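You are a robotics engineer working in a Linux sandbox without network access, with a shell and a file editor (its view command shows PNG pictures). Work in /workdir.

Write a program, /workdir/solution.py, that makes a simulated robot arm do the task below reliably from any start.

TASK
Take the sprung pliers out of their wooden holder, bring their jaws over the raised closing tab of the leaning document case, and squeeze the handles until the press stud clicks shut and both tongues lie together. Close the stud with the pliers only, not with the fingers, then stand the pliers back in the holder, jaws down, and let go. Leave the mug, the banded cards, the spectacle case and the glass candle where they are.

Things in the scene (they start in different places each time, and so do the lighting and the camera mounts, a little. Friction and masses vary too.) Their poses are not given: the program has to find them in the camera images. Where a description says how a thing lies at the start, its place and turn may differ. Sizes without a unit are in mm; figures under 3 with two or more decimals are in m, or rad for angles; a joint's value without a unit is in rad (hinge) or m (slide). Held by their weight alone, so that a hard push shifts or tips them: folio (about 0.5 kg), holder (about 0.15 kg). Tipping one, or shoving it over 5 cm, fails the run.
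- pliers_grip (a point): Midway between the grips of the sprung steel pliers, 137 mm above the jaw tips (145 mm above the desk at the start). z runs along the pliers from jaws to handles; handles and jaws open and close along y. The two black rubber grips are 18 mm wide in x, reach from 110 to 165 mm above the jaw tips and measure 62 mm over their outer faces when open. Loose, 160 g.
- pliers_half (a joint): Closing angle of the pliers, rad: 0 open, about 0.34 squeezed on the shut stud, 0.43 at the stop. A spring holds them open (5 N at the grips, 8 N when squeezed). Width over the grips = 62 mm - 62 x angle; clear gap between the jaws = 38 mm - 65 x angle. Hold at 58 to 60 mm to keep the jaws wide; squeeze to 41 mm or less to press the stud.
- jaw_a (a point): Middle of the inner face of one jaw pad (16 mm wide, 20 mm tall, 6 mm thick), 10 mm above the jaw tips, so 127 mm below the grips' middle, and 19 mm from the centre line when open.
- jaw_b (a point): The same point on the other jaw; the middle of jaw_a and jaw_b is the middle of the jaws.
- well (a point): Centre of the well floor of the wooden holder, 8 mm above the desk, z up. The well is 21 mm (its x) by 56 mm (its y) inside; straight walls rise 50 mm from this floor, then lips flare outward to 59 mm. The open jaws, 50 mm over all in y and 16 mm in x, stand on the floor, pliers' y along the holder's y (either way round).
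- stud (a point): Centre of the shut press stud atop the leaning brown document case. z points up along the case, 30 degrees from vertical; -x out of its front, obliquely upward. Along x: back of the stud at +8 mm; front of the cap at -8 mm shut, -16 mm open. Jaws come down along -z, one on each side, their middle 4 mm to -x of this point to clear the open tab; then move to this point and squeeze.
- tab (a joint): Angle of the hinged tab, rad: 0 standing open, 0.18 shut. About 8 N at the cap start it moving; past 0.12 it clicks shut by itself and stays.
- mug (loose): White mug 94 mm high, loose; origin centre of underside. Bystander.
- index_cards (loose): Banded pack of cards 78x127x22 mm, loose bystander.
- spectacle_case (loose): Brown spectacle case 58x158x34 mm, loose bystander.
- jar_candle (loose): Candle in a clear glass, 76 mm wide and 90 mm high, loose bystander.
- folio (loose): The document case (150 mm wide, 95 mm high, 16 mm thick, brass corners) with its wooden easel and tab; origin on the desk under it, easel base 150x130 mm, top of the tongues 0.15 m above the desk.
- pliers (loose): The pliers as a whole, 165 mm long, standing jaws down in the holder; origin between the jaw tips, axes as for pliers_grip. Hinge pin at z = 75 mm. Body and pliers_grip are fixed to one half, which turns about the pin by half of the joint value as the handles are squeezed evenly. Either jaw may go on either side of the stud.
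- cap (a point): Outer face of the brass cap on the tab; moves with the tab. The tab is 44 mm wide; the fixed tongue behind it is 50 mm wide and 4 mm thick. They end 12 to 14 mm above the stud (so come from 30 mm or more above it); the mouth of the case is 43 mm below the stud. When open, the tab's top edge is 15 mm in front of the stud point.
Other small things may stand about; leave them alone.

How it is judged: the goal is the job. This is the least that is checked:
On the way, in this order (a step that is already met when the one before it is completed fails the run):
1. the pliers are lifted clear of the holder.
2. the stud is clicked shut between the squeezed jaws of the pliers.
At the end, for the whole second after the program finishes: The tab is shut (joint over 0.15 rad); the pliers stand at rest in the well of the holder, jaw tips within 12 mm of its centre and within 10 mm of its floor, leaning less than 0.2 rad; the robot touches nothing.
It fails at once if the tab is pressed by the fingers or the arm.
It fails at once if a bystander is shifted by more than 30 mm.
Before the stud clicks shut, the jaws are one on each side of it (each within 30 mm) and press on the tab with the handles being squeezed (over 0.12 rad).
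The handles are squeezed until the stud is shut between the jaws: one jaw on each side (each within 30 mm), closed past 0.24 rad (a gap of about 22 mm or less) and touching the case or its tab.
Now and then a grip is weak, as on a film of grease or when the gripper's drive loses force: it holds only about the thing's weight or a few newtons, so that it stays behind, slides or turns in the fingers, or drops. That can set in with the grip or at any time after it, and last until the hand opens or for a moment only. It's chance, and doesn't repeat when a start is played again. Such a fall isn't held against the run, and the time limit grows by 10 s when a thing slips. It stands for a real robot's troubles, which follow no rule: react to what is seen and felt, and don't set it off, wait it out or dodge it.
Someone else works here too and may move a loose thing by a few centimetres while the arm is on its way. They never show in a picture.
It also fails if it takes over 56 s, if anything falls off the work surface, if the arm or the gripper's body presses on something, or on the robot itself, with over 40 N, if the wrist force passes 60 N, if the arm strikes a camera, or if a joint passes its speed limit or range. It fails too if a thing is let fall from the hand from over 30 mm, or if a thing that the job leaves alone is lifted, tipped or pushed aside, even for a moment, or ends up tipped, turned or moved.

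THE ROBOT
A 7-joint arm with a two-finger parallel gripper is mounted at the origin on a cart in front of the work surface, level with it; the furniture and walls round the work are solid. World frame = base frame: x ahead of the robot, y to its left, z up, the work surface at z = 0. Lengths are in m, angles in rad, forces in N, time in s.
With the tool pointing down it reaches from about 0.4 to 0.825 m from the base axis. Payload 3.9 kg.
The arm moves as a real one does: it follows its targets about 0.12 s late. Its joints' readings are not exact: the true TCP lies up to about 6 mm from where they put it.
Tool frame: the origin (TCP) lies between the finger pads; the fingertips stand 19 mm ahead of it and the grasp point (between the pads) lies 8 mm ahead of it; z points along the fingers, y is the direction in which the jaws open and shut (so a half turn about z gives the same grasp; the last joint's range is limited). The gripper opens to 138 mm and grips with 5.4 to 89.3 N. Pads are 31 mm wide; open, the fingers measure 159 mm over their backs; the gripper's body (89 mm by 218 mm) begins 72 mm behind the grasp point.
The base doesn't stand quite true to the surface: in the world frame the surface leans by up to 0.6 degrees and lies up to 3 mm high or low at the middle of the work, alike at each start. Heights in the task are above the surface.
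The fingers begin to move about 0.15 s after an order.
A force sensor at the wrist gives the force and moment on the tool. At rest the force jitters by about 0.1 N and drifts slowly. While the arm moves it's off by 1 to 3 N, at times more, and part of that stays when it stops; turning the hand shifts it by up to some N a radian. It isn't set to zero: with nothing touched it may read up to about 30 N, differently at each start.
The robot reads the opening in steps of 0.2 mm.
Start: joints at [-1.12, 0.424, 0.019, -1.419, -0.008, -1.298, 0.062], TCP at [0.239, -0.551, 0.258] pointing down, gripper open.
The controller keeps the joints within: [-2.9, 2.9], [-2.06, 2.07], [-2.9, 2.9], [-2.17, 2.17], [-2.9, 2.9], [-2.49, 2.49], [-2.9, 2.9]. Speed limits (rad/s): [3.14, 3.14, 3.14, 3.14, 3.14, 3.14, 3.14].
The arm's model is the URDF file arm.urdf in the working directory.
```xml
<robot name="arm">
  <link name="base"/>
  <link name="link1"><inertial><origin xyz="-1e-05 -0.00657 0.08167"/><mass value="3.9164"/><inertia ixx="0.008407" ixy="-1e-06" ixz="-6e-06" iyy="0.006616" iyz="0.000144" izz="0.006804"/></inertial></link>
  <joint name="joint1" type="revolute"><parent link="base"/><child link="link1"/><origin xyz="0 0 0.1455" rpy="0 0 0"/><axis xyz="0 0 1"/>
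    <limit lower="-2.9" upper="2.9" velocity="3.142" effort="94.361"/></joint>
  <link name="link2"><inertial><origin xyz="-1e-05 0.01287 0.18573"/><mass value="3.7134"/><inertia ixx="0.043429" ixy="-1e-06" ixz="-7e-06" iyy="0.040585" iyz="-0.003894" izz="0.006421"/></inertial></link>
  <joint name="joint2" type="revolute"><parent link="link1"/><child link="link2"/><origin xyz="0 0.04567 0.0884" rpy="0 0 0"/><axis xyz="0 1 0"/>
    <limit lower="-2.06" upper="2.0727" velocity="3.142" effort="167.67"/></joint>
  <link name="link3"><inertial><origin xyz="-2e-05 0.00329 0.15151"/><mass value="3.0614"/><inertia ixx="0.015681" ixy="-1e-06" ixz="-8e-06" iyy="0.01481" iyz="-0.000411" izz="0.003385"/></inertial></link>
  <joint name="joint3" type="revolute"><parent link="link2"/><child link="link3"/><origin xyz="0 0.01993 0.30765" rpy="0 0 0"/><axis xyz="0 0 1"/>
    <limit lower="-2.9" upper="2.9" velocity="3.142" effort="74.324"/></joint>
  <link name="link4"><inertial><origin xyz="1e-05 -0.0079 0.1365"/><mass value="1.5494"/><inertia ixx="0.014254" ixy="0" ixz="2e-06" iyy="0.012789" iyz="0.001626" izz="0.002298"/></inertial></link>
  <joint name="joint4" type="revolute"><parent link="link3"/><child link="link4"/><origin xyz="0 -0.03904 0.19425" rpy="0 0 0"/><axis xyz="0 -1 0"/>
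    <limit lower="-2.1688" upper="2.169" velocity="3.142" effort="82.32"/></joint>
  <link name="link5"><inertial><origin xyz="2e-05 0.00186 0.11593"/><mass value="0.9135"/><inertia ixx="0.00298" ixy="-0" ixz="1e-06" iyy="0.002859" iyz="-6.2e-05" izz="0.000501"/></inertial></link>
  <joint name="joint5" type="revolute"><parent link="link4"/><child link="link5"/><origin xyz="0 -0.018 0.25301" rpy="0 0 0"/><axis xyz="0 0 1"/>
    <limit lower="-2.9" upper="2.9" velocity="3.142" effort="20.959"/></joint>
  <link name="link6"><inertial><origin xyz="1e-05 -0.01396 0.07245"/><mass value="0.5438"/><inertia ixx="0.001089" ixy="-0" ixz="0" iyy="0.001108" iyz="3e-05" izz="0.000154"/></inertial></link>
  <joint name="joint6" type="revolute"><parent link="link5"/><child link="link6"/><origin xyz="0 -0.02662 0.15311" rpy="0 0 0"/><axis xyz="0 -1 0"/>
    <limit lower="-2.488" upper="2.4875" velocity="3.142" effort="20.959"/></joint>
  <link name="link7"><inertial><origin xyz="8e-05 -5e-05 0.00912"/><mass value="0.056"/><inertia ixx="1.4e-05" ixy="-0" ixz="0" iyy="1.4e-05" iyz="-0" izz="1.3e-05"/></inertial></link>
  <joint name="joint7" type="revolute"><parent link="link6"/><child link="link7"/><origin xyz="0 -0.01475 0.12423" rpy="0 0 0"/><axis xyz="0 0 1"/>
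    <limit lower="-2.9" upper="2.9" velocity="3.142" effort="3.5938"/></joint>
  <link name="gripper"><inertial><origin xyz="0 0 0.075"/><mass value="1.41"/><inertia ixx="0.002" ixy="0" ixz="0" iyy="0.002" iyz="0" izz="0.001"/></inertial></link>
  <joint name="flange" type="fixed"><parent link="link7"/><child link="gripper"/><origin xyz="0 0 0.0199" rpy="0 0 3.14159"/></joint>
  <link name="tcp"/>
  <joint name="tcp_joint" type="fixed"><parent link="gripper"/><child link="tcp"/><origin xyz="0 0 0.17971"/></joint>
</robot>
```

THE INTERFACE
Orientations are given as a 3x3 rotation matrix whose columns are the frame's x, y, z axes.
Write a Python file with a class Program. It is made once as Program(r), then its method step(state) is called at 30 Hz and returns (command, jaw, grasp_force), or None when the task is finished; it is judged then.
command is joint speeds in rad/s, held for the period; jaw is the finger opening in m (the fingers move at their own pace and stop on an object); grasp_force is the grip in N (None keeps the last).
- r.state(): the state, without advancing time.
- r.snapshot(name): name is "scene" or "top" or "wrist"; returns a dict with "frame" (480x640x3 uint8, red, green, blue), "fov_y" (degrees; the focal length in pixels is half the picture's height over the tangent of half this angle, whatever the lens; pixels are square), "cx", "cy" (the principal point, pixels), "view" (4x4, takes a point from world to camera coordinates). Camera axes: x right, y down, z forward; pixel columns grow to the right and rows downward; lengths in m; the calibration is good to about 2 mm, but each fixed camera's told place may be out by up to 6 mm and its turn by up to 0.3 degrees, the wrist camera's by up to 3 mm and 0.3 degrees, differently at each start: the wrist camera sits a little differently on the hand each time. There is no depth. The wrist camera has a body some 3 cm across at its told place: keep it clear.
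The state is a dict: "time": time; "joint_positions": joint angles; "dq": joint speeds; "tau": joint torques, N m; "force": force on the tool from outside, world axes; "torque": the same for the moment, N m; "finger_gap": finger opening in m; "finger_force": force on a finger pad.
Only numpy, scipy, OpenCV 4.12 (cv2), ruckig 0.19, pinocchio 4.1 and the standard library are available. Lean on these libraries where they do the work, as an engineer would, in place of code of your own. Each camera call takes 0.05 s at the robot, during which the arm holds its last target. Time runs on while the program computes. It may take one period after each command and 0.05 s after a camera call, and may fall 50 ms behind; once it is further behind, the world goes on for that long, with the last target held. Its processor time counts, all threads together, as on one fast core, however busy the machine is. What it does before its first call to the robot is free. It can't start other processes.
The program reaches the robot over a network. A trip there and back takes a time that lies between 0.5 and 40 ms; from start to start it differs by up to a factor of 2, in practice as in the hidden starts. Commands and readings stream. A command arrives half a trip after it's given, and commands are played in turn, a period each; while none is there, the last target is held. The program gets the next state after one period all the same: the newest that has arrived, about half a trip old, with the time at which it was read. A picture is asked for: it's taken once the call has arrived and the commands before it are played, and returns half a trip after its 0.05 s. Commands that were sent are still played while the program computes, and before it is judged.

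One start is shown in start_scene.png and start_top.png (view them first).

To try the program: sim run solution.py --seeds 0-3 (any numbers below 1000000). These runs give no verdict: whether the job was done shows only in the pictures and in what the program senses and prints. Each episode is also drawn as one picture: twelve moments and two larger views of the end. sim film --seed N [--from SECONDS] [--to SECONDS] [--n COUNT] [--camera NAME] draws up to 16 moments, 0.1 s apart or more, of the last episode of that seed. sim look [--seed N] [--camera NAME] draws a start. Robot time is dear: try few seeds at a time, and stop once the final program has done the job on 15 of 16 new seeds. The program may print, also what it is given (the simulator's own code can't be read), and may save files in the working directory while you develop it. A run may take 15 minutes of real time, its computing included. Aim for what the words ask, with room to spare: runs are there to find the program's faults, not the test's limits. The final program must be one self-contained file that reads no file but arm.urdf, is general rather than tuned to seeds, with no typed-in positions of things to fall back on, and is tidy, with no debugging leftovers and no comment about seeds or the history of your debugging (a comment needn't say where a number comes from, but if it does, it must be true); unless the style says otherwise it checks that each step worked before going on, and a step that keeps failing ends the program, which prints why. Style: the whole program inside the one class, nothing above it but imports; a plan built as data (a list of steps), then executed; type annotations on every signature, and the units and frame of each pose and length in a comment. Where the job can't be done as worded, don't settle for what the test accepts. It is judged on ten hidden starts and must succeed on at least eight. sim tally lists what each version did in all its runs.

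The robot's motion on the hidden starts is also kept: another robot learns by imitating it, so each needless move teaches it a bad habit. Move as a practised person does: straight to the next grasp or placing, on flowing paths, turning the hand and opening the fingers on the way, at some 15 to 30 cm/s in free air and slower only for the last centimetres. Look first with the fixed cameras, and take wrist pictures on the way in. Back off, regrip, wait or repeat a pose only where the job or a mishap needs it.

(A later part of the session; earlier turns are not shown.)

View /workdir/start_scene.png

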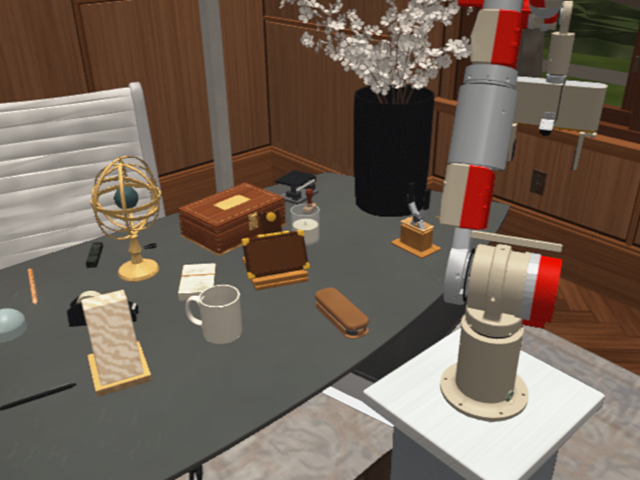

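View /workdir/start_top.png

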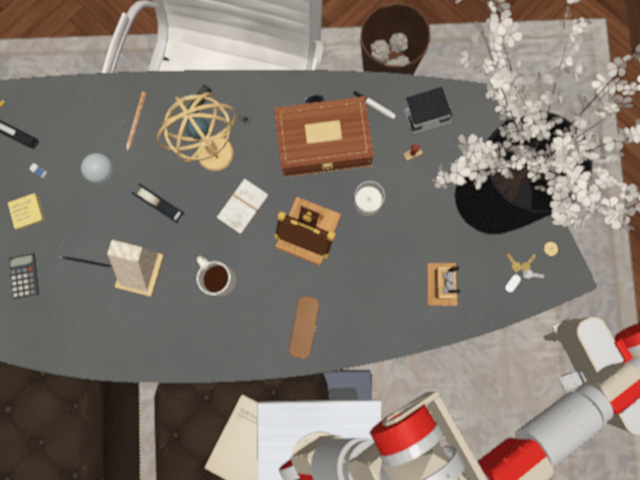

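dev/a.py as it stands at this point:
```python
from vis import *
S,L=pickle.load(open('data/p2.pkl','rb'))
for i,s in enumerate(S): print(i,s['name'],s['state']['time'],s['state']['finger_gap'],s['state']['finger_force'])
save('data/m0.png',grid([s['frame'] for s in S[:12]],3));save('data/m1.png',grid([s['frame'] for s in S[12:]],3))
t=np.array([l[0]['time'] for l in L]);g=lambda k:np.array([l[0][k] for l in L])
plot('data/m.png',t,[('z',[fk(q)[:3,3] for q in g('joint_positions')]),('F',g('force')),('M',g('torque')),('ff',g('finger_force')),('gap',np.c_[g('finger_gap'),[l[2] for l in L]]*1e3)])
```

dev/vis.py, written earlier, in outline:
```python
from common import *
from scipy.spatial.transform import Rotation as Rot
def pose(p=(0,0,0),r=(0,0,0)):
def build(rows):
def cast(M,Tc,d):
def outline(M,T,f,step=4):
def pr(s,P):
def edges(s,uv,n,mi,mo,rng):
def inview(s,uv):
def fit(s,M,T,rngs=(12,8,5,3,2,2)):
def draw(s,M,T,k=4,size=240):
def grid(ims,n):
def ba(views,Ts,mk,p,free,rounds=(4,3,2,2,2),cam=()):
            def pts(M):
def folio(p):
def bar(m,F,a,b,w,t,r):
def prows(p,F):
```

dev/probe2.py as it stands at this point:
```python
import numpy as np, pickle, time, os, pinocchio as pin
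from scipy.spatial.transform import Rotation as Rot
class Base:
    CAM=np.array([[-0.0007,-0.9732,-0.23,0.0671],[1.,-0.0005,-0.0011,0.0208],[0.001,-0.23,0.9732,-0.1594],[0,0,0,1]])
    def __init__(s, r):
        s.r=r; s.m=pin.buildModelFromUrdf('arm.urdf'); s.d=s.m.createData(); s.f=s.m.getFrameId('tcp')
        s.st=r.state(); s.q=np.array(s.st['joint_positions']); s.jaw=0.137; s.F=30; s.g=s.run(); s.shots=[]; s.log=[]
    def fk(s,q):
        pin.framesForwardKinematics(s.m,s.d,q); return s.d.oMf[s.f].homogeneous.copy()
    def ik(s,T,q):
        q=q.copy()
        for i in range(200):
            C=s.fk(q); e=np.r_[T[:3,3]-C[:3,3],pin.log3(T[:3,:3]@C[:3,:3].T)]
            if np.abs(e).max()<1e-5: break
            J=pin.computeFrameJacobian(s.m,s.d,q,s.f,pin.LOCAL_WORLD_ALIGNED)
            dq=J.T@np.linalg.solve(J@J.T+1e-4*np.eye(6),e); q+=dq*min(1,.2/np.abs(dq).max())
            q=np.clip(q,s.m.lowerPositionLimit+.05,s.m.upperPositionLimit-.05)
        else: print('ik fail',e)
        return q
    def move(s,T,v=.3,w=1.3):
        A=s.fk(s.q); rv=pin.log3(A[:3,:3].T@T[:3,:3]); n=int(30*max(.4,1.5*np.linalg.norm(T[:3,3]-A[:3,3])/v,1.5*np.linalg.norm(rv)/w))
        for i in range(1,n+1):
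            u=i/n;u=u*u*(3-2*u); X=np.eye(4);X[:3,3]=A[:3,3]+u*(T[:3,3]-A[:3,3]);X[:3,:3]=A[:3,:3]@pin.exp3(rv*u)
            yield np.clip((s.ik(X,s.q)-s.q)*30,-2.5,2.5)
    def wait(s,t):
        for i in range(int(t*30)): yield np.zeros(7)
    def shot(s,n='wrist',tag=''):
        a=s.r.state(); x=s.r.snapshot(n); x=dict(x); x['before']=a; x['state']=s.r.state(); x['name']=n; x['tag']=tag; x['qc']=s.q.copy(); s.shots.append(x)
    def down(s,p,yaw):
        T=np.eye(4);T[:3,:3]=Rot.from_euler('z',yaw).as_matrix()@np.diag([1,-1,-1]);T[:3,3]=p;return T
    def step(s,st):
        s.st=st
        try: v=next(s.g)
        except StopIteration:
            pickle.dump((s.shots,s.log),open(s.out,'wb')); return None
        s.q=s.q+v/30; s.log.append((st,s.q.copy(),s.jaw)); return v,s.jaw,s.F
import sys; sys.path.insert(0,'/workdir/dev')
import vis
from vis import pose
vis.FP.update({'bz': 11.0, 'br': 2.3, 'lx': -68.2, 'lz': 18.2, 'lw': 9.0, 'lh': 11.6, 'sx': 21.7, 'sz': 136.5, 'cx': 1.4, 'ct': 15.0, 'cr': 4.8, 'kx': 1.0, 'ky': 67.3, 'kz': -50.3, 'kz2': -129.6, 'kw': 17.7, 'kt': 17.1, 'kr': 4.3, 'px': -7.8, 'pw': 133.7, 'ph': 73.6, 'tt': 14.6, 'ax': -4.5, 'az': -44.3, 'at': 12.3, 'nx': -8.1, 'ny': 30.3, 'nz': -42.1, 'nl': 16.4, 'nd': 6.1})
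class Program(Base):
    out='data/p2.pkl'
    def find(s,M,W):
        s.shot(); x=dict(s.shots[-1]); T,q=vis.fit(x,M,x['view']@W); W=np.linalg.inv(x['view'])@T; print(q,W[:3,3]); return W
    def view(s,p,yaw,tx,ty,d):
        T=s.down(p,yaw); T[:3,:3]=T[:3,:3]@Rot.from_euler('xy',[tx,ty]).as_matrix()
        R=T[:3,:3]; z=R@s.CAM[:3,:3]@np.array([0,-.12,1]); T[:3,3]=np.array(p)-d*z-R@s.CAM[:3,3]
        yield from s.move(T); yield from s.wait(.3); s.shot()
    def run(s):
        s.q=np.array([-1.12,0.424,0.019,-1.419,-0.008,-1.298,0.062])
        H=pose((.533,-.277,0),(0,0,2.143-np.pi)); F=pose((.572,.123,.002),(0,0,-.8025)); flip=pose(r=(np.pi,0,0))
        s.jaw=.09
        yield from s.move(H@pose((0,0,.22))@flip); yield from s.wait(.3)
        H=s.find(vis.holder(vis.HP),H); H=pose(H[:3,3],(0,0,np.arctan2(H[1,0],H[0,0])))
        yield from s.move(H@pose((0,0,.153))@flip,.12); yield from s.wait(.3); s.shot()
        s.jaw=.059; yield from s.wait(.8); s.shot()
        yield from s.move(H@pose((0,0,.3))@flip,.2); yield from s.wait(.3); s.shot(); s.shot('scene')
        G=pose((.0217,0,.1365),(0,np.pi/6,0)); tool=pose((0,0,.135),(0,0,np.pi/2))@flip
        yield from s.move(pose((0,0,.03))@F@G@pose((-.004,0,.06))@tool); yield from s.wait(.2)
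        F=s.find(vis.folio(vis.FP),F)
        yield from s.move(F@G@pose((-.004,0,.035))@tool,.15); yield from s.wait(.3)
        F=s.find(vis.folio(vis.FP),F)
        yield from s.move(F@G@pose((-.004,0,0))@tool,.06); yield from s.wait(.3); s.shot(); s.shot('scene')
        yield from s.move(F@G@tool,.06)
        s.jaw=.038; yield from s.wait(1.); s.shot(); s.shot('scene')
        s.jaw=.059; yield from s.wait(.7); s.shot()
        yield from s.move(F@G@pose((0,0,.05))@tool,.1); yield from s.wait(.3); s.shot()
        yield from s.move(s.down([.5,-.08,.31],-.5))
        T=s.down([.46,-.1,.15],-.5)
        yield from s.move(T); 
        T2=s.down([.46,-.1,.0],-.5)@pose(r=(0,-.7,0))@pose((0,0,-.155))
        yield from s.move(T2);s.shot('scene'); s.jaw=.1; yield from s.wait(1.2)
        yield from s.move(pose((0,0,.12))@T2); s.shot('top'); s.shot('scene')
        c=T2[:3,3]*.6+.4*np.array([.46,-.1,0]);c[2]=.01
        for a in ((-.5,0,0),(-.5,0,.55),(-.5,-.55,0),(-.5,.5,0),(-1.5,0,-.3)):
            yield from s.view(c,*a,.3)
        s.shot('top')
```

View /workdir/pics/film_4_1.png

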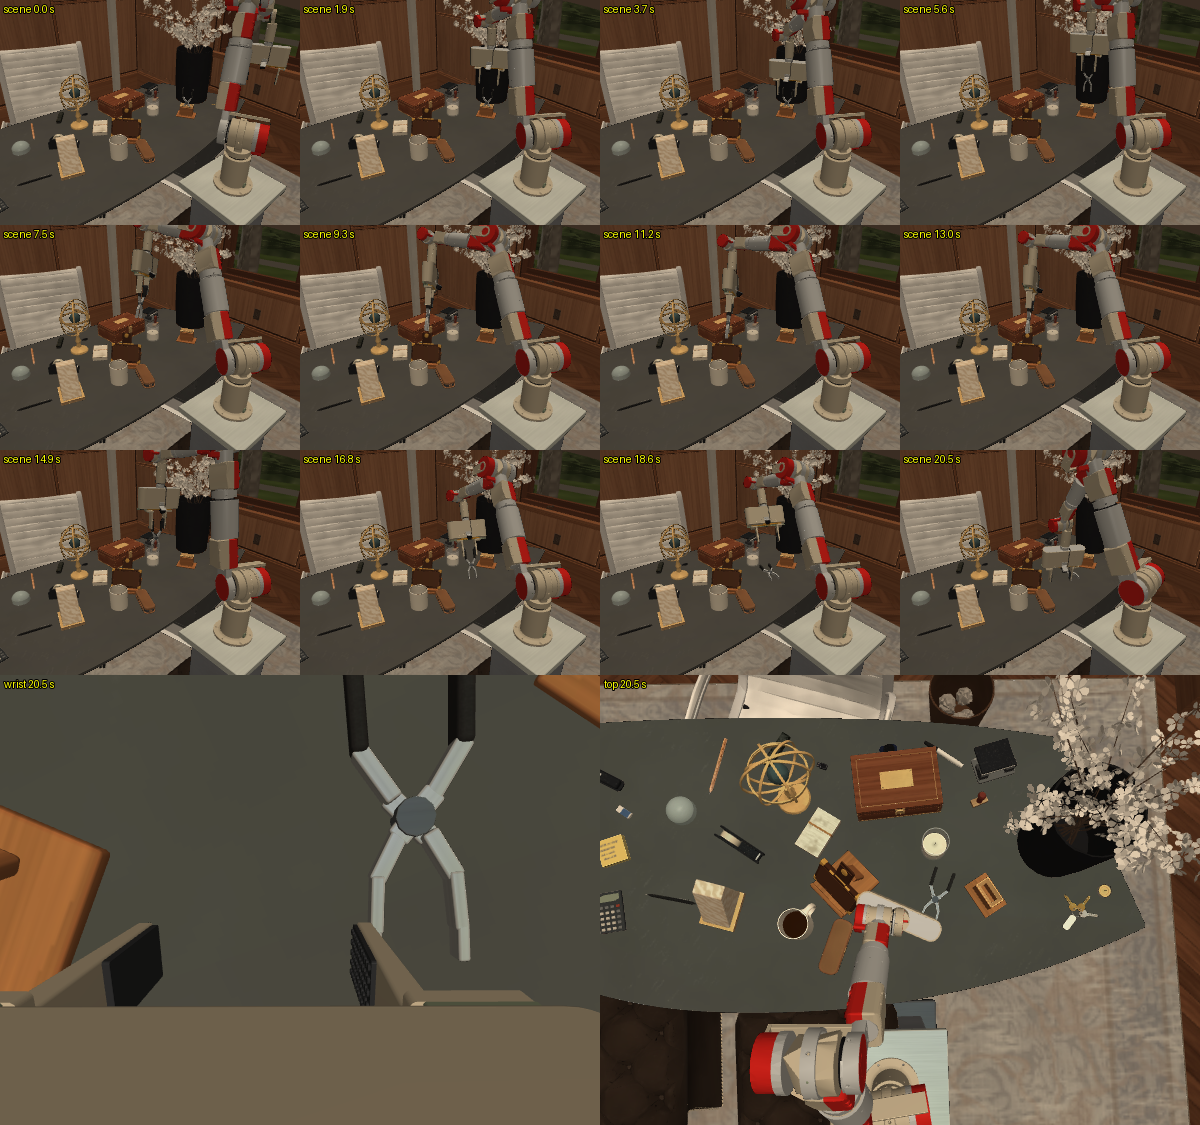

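```bash
cd /workdir; python3 - <<'E'
s=open('dev/probe2.py').read()
s=s.replace("c=T2[:3,3]*.6+.4*np.array([.46,-.1,0]);c[2]=.01","c=np.array([.545,-.145,.01]);pickle.dump((s.shots,s.log),open(s.out,'wb'))")
s=s.replace("((-.5,0,0),(-.5,0,.55),(-.5,-.55,0),(-.5,.5,0),(-1.5,0,-.3))","((-.5,0,-.3),(-.5,0,.15),(-1.,-.5,.1),(-1.8,0,.55))").replace("s.view(c,*a,.3)","s.view(c,*a,.27)")
open('dev/probe2.py','w').write(s)
E
sim run dev/probe2.py --seeds 1; python3 dev/a.py
```

```text
seed 1: ran (24.49 s)
  peaks (forces smoothed over 0.04 s; joint_speed as a share of its limit): {'wrist_N': 7.19, 'joint_speed': 0.57}
  printed:
    0.6504424778761062 [ 0.5315 -0.2782 -0.0006]
    0.835820895522388 [0.5667 0.1236 0.0023]
    0.7692307692307693 [0.567  0.1232 0.0029]
seed 1 drawn, picture: /workdir/pics/film_5_1.png
1 run
0 wrist 2.35 0.089961 0.0
1 wrist 3.5333 0.089961 0.0
2 wrist 4.3833 0.059189 6.900260969996452
3 wrist 5.8333 0.059032 4.4882456213235855
4 scene 5.8833 0.059032 4.488308876752853
5 wrist 8.2333 0.059032 4.526637643575668
6 wrist 9.1167 0.059032 4.527507573366165
7 wrist 10.3083 0.059032 4.526500627398491
8 scene 10.3583 0.059032 4.52680304646492
9 wrist 11.8083 0.041291 29.62984529323876
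10 scene 11.8583 0.041291 29.62990589439869
11 wrist 12.6083 0.059032 4.524505063891411
12 wrist 13.6917 0.059032 4.525397345423698
13 scene 16.9083 0.059032 4.584896620362997
14 top 18.7583 0.100009 0.0
15 scene 18.8083 0.100009 0.0
16 wrist 19.725 0.100009 0.0
17 wrist 20.575 0.100009 0.0
18 wrist 21.7583 0.100009 0.0
19 wrist 23.1417 0.100009 0.0
20 top 23.1917 0.100009 0.0
```

View /workdir/data/m0.png

View /workdir/data/m.png

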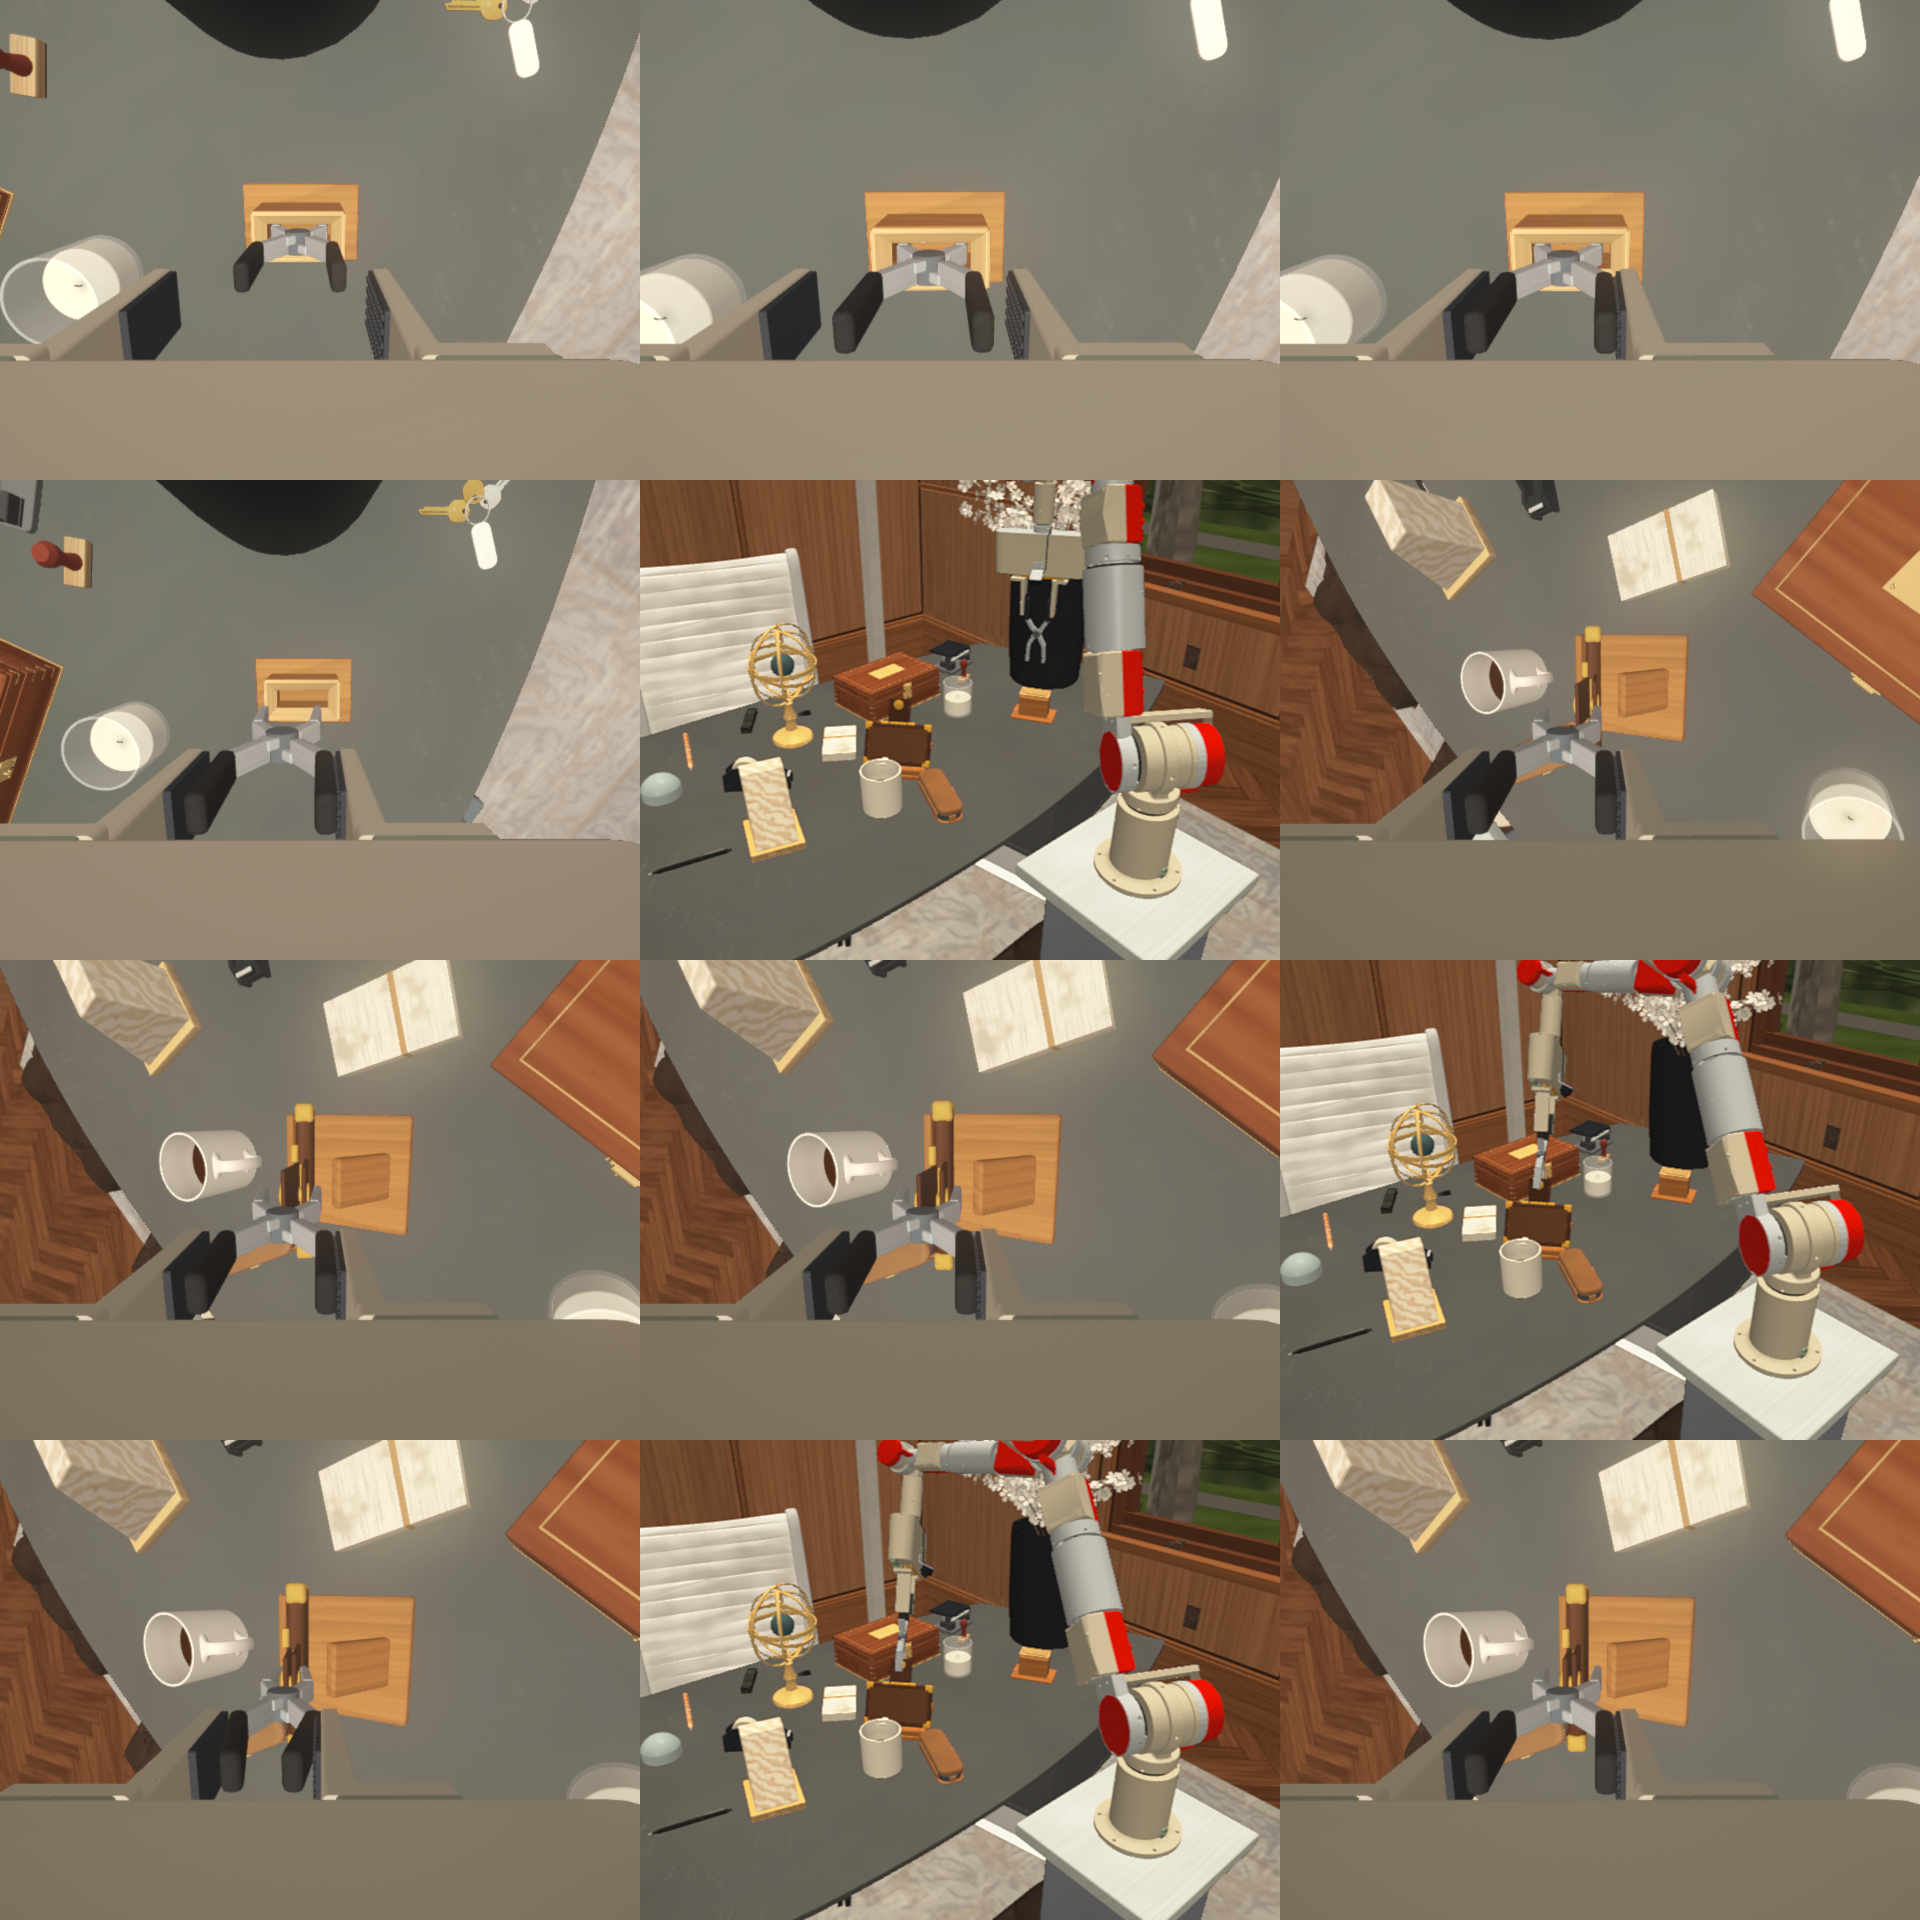

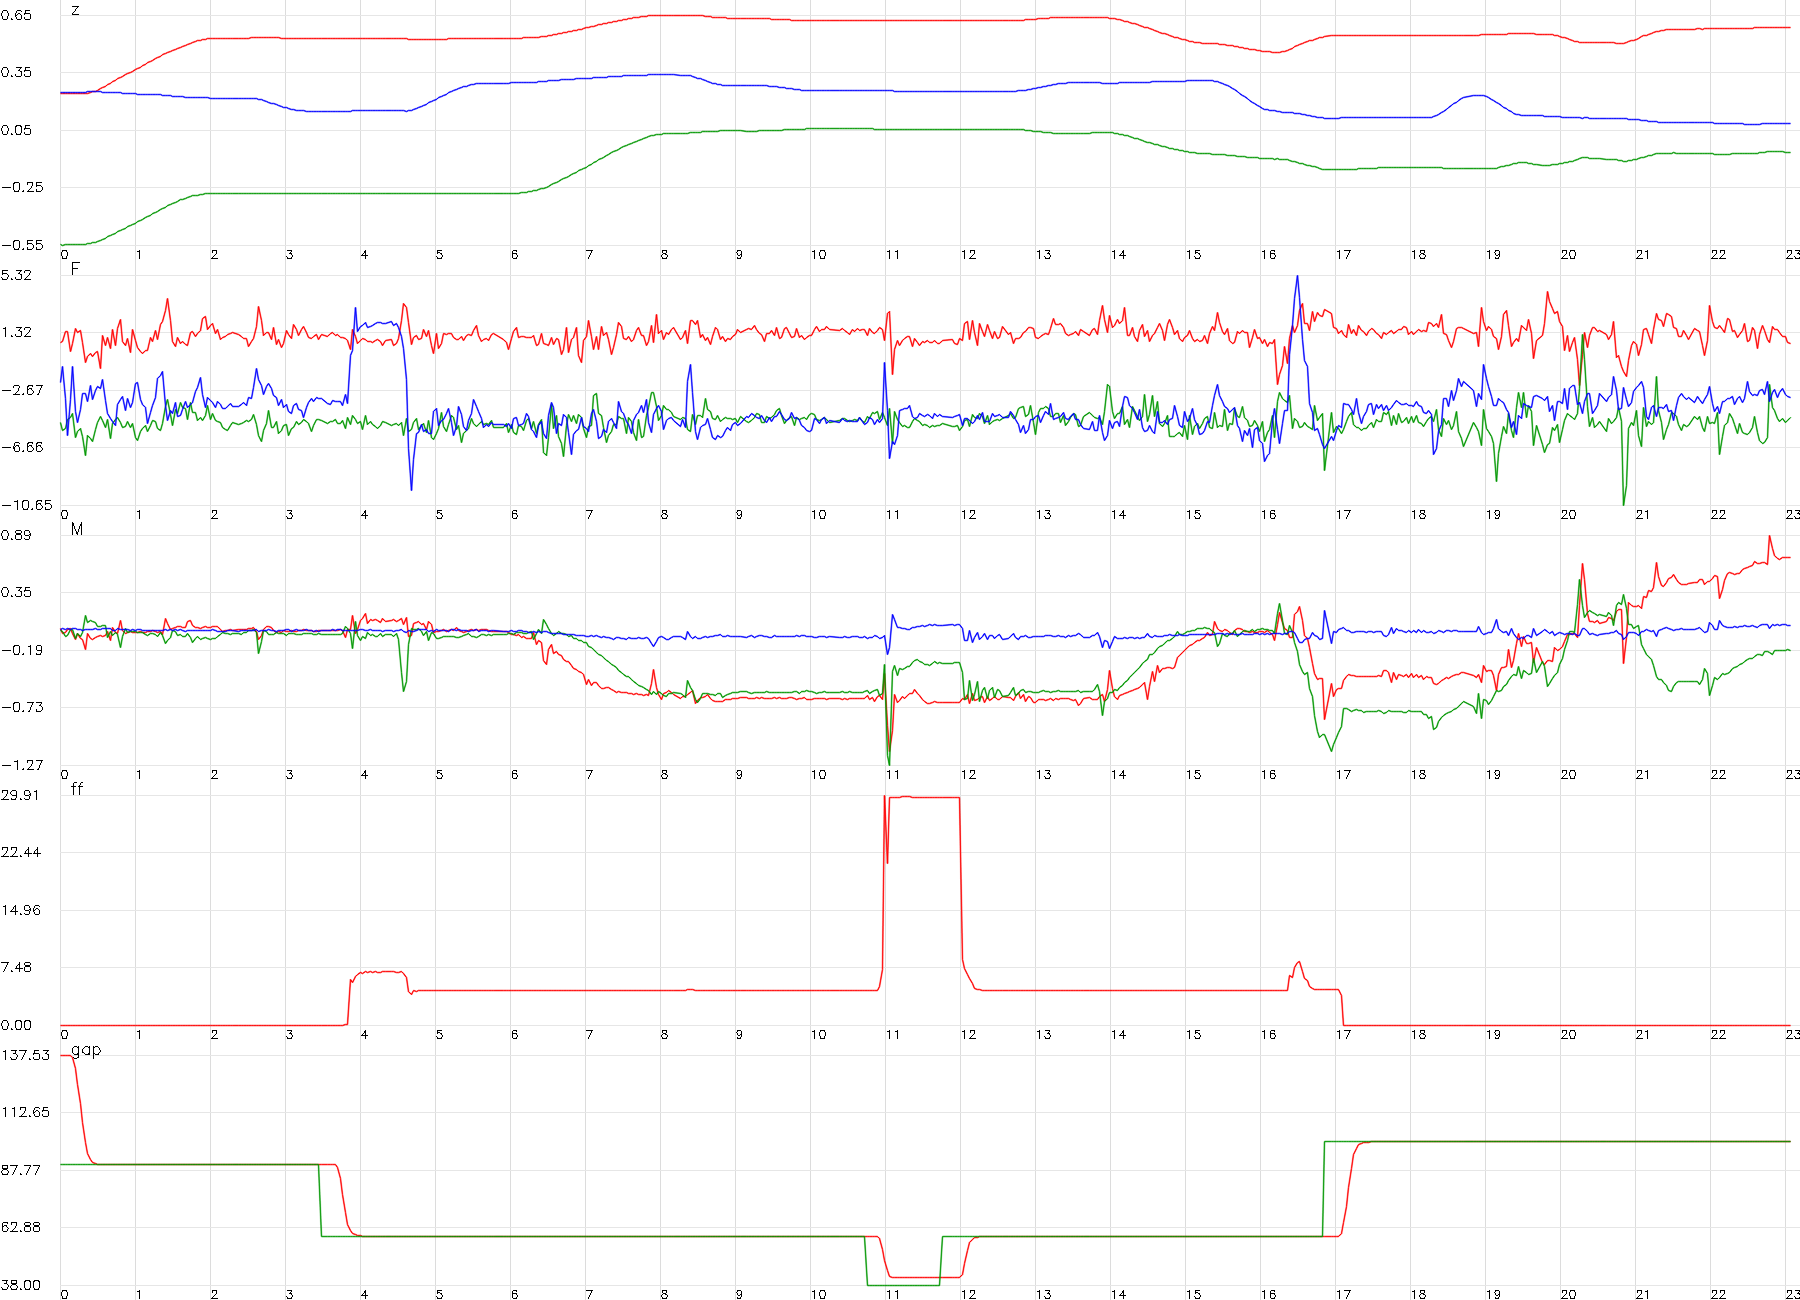

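```bash
cd /workdir; cat > dev/a.py <<'E'
from vis import *
S,L=pickle.load(open('data/p2.pkl','rb'))
def crop(i,x,y,w=240,h=240,k=4):
    return cv2.resize(S[i]['frame'][y:y+h,x:x+w],None,fx=k,fy=k,interpolation=cv2.INTER_CUBIC)
save('data/m0.png',grid([crop(i,150,130) for i in (3,6,9,11)],2))
save('data/m1.png',grid([crop(i,160,60,320,320,3) for i in (16,17,18,19)],2))
E
python3 dev/a.py
```

View /workdir/data/m0.png

View /workdir/data/m1.png

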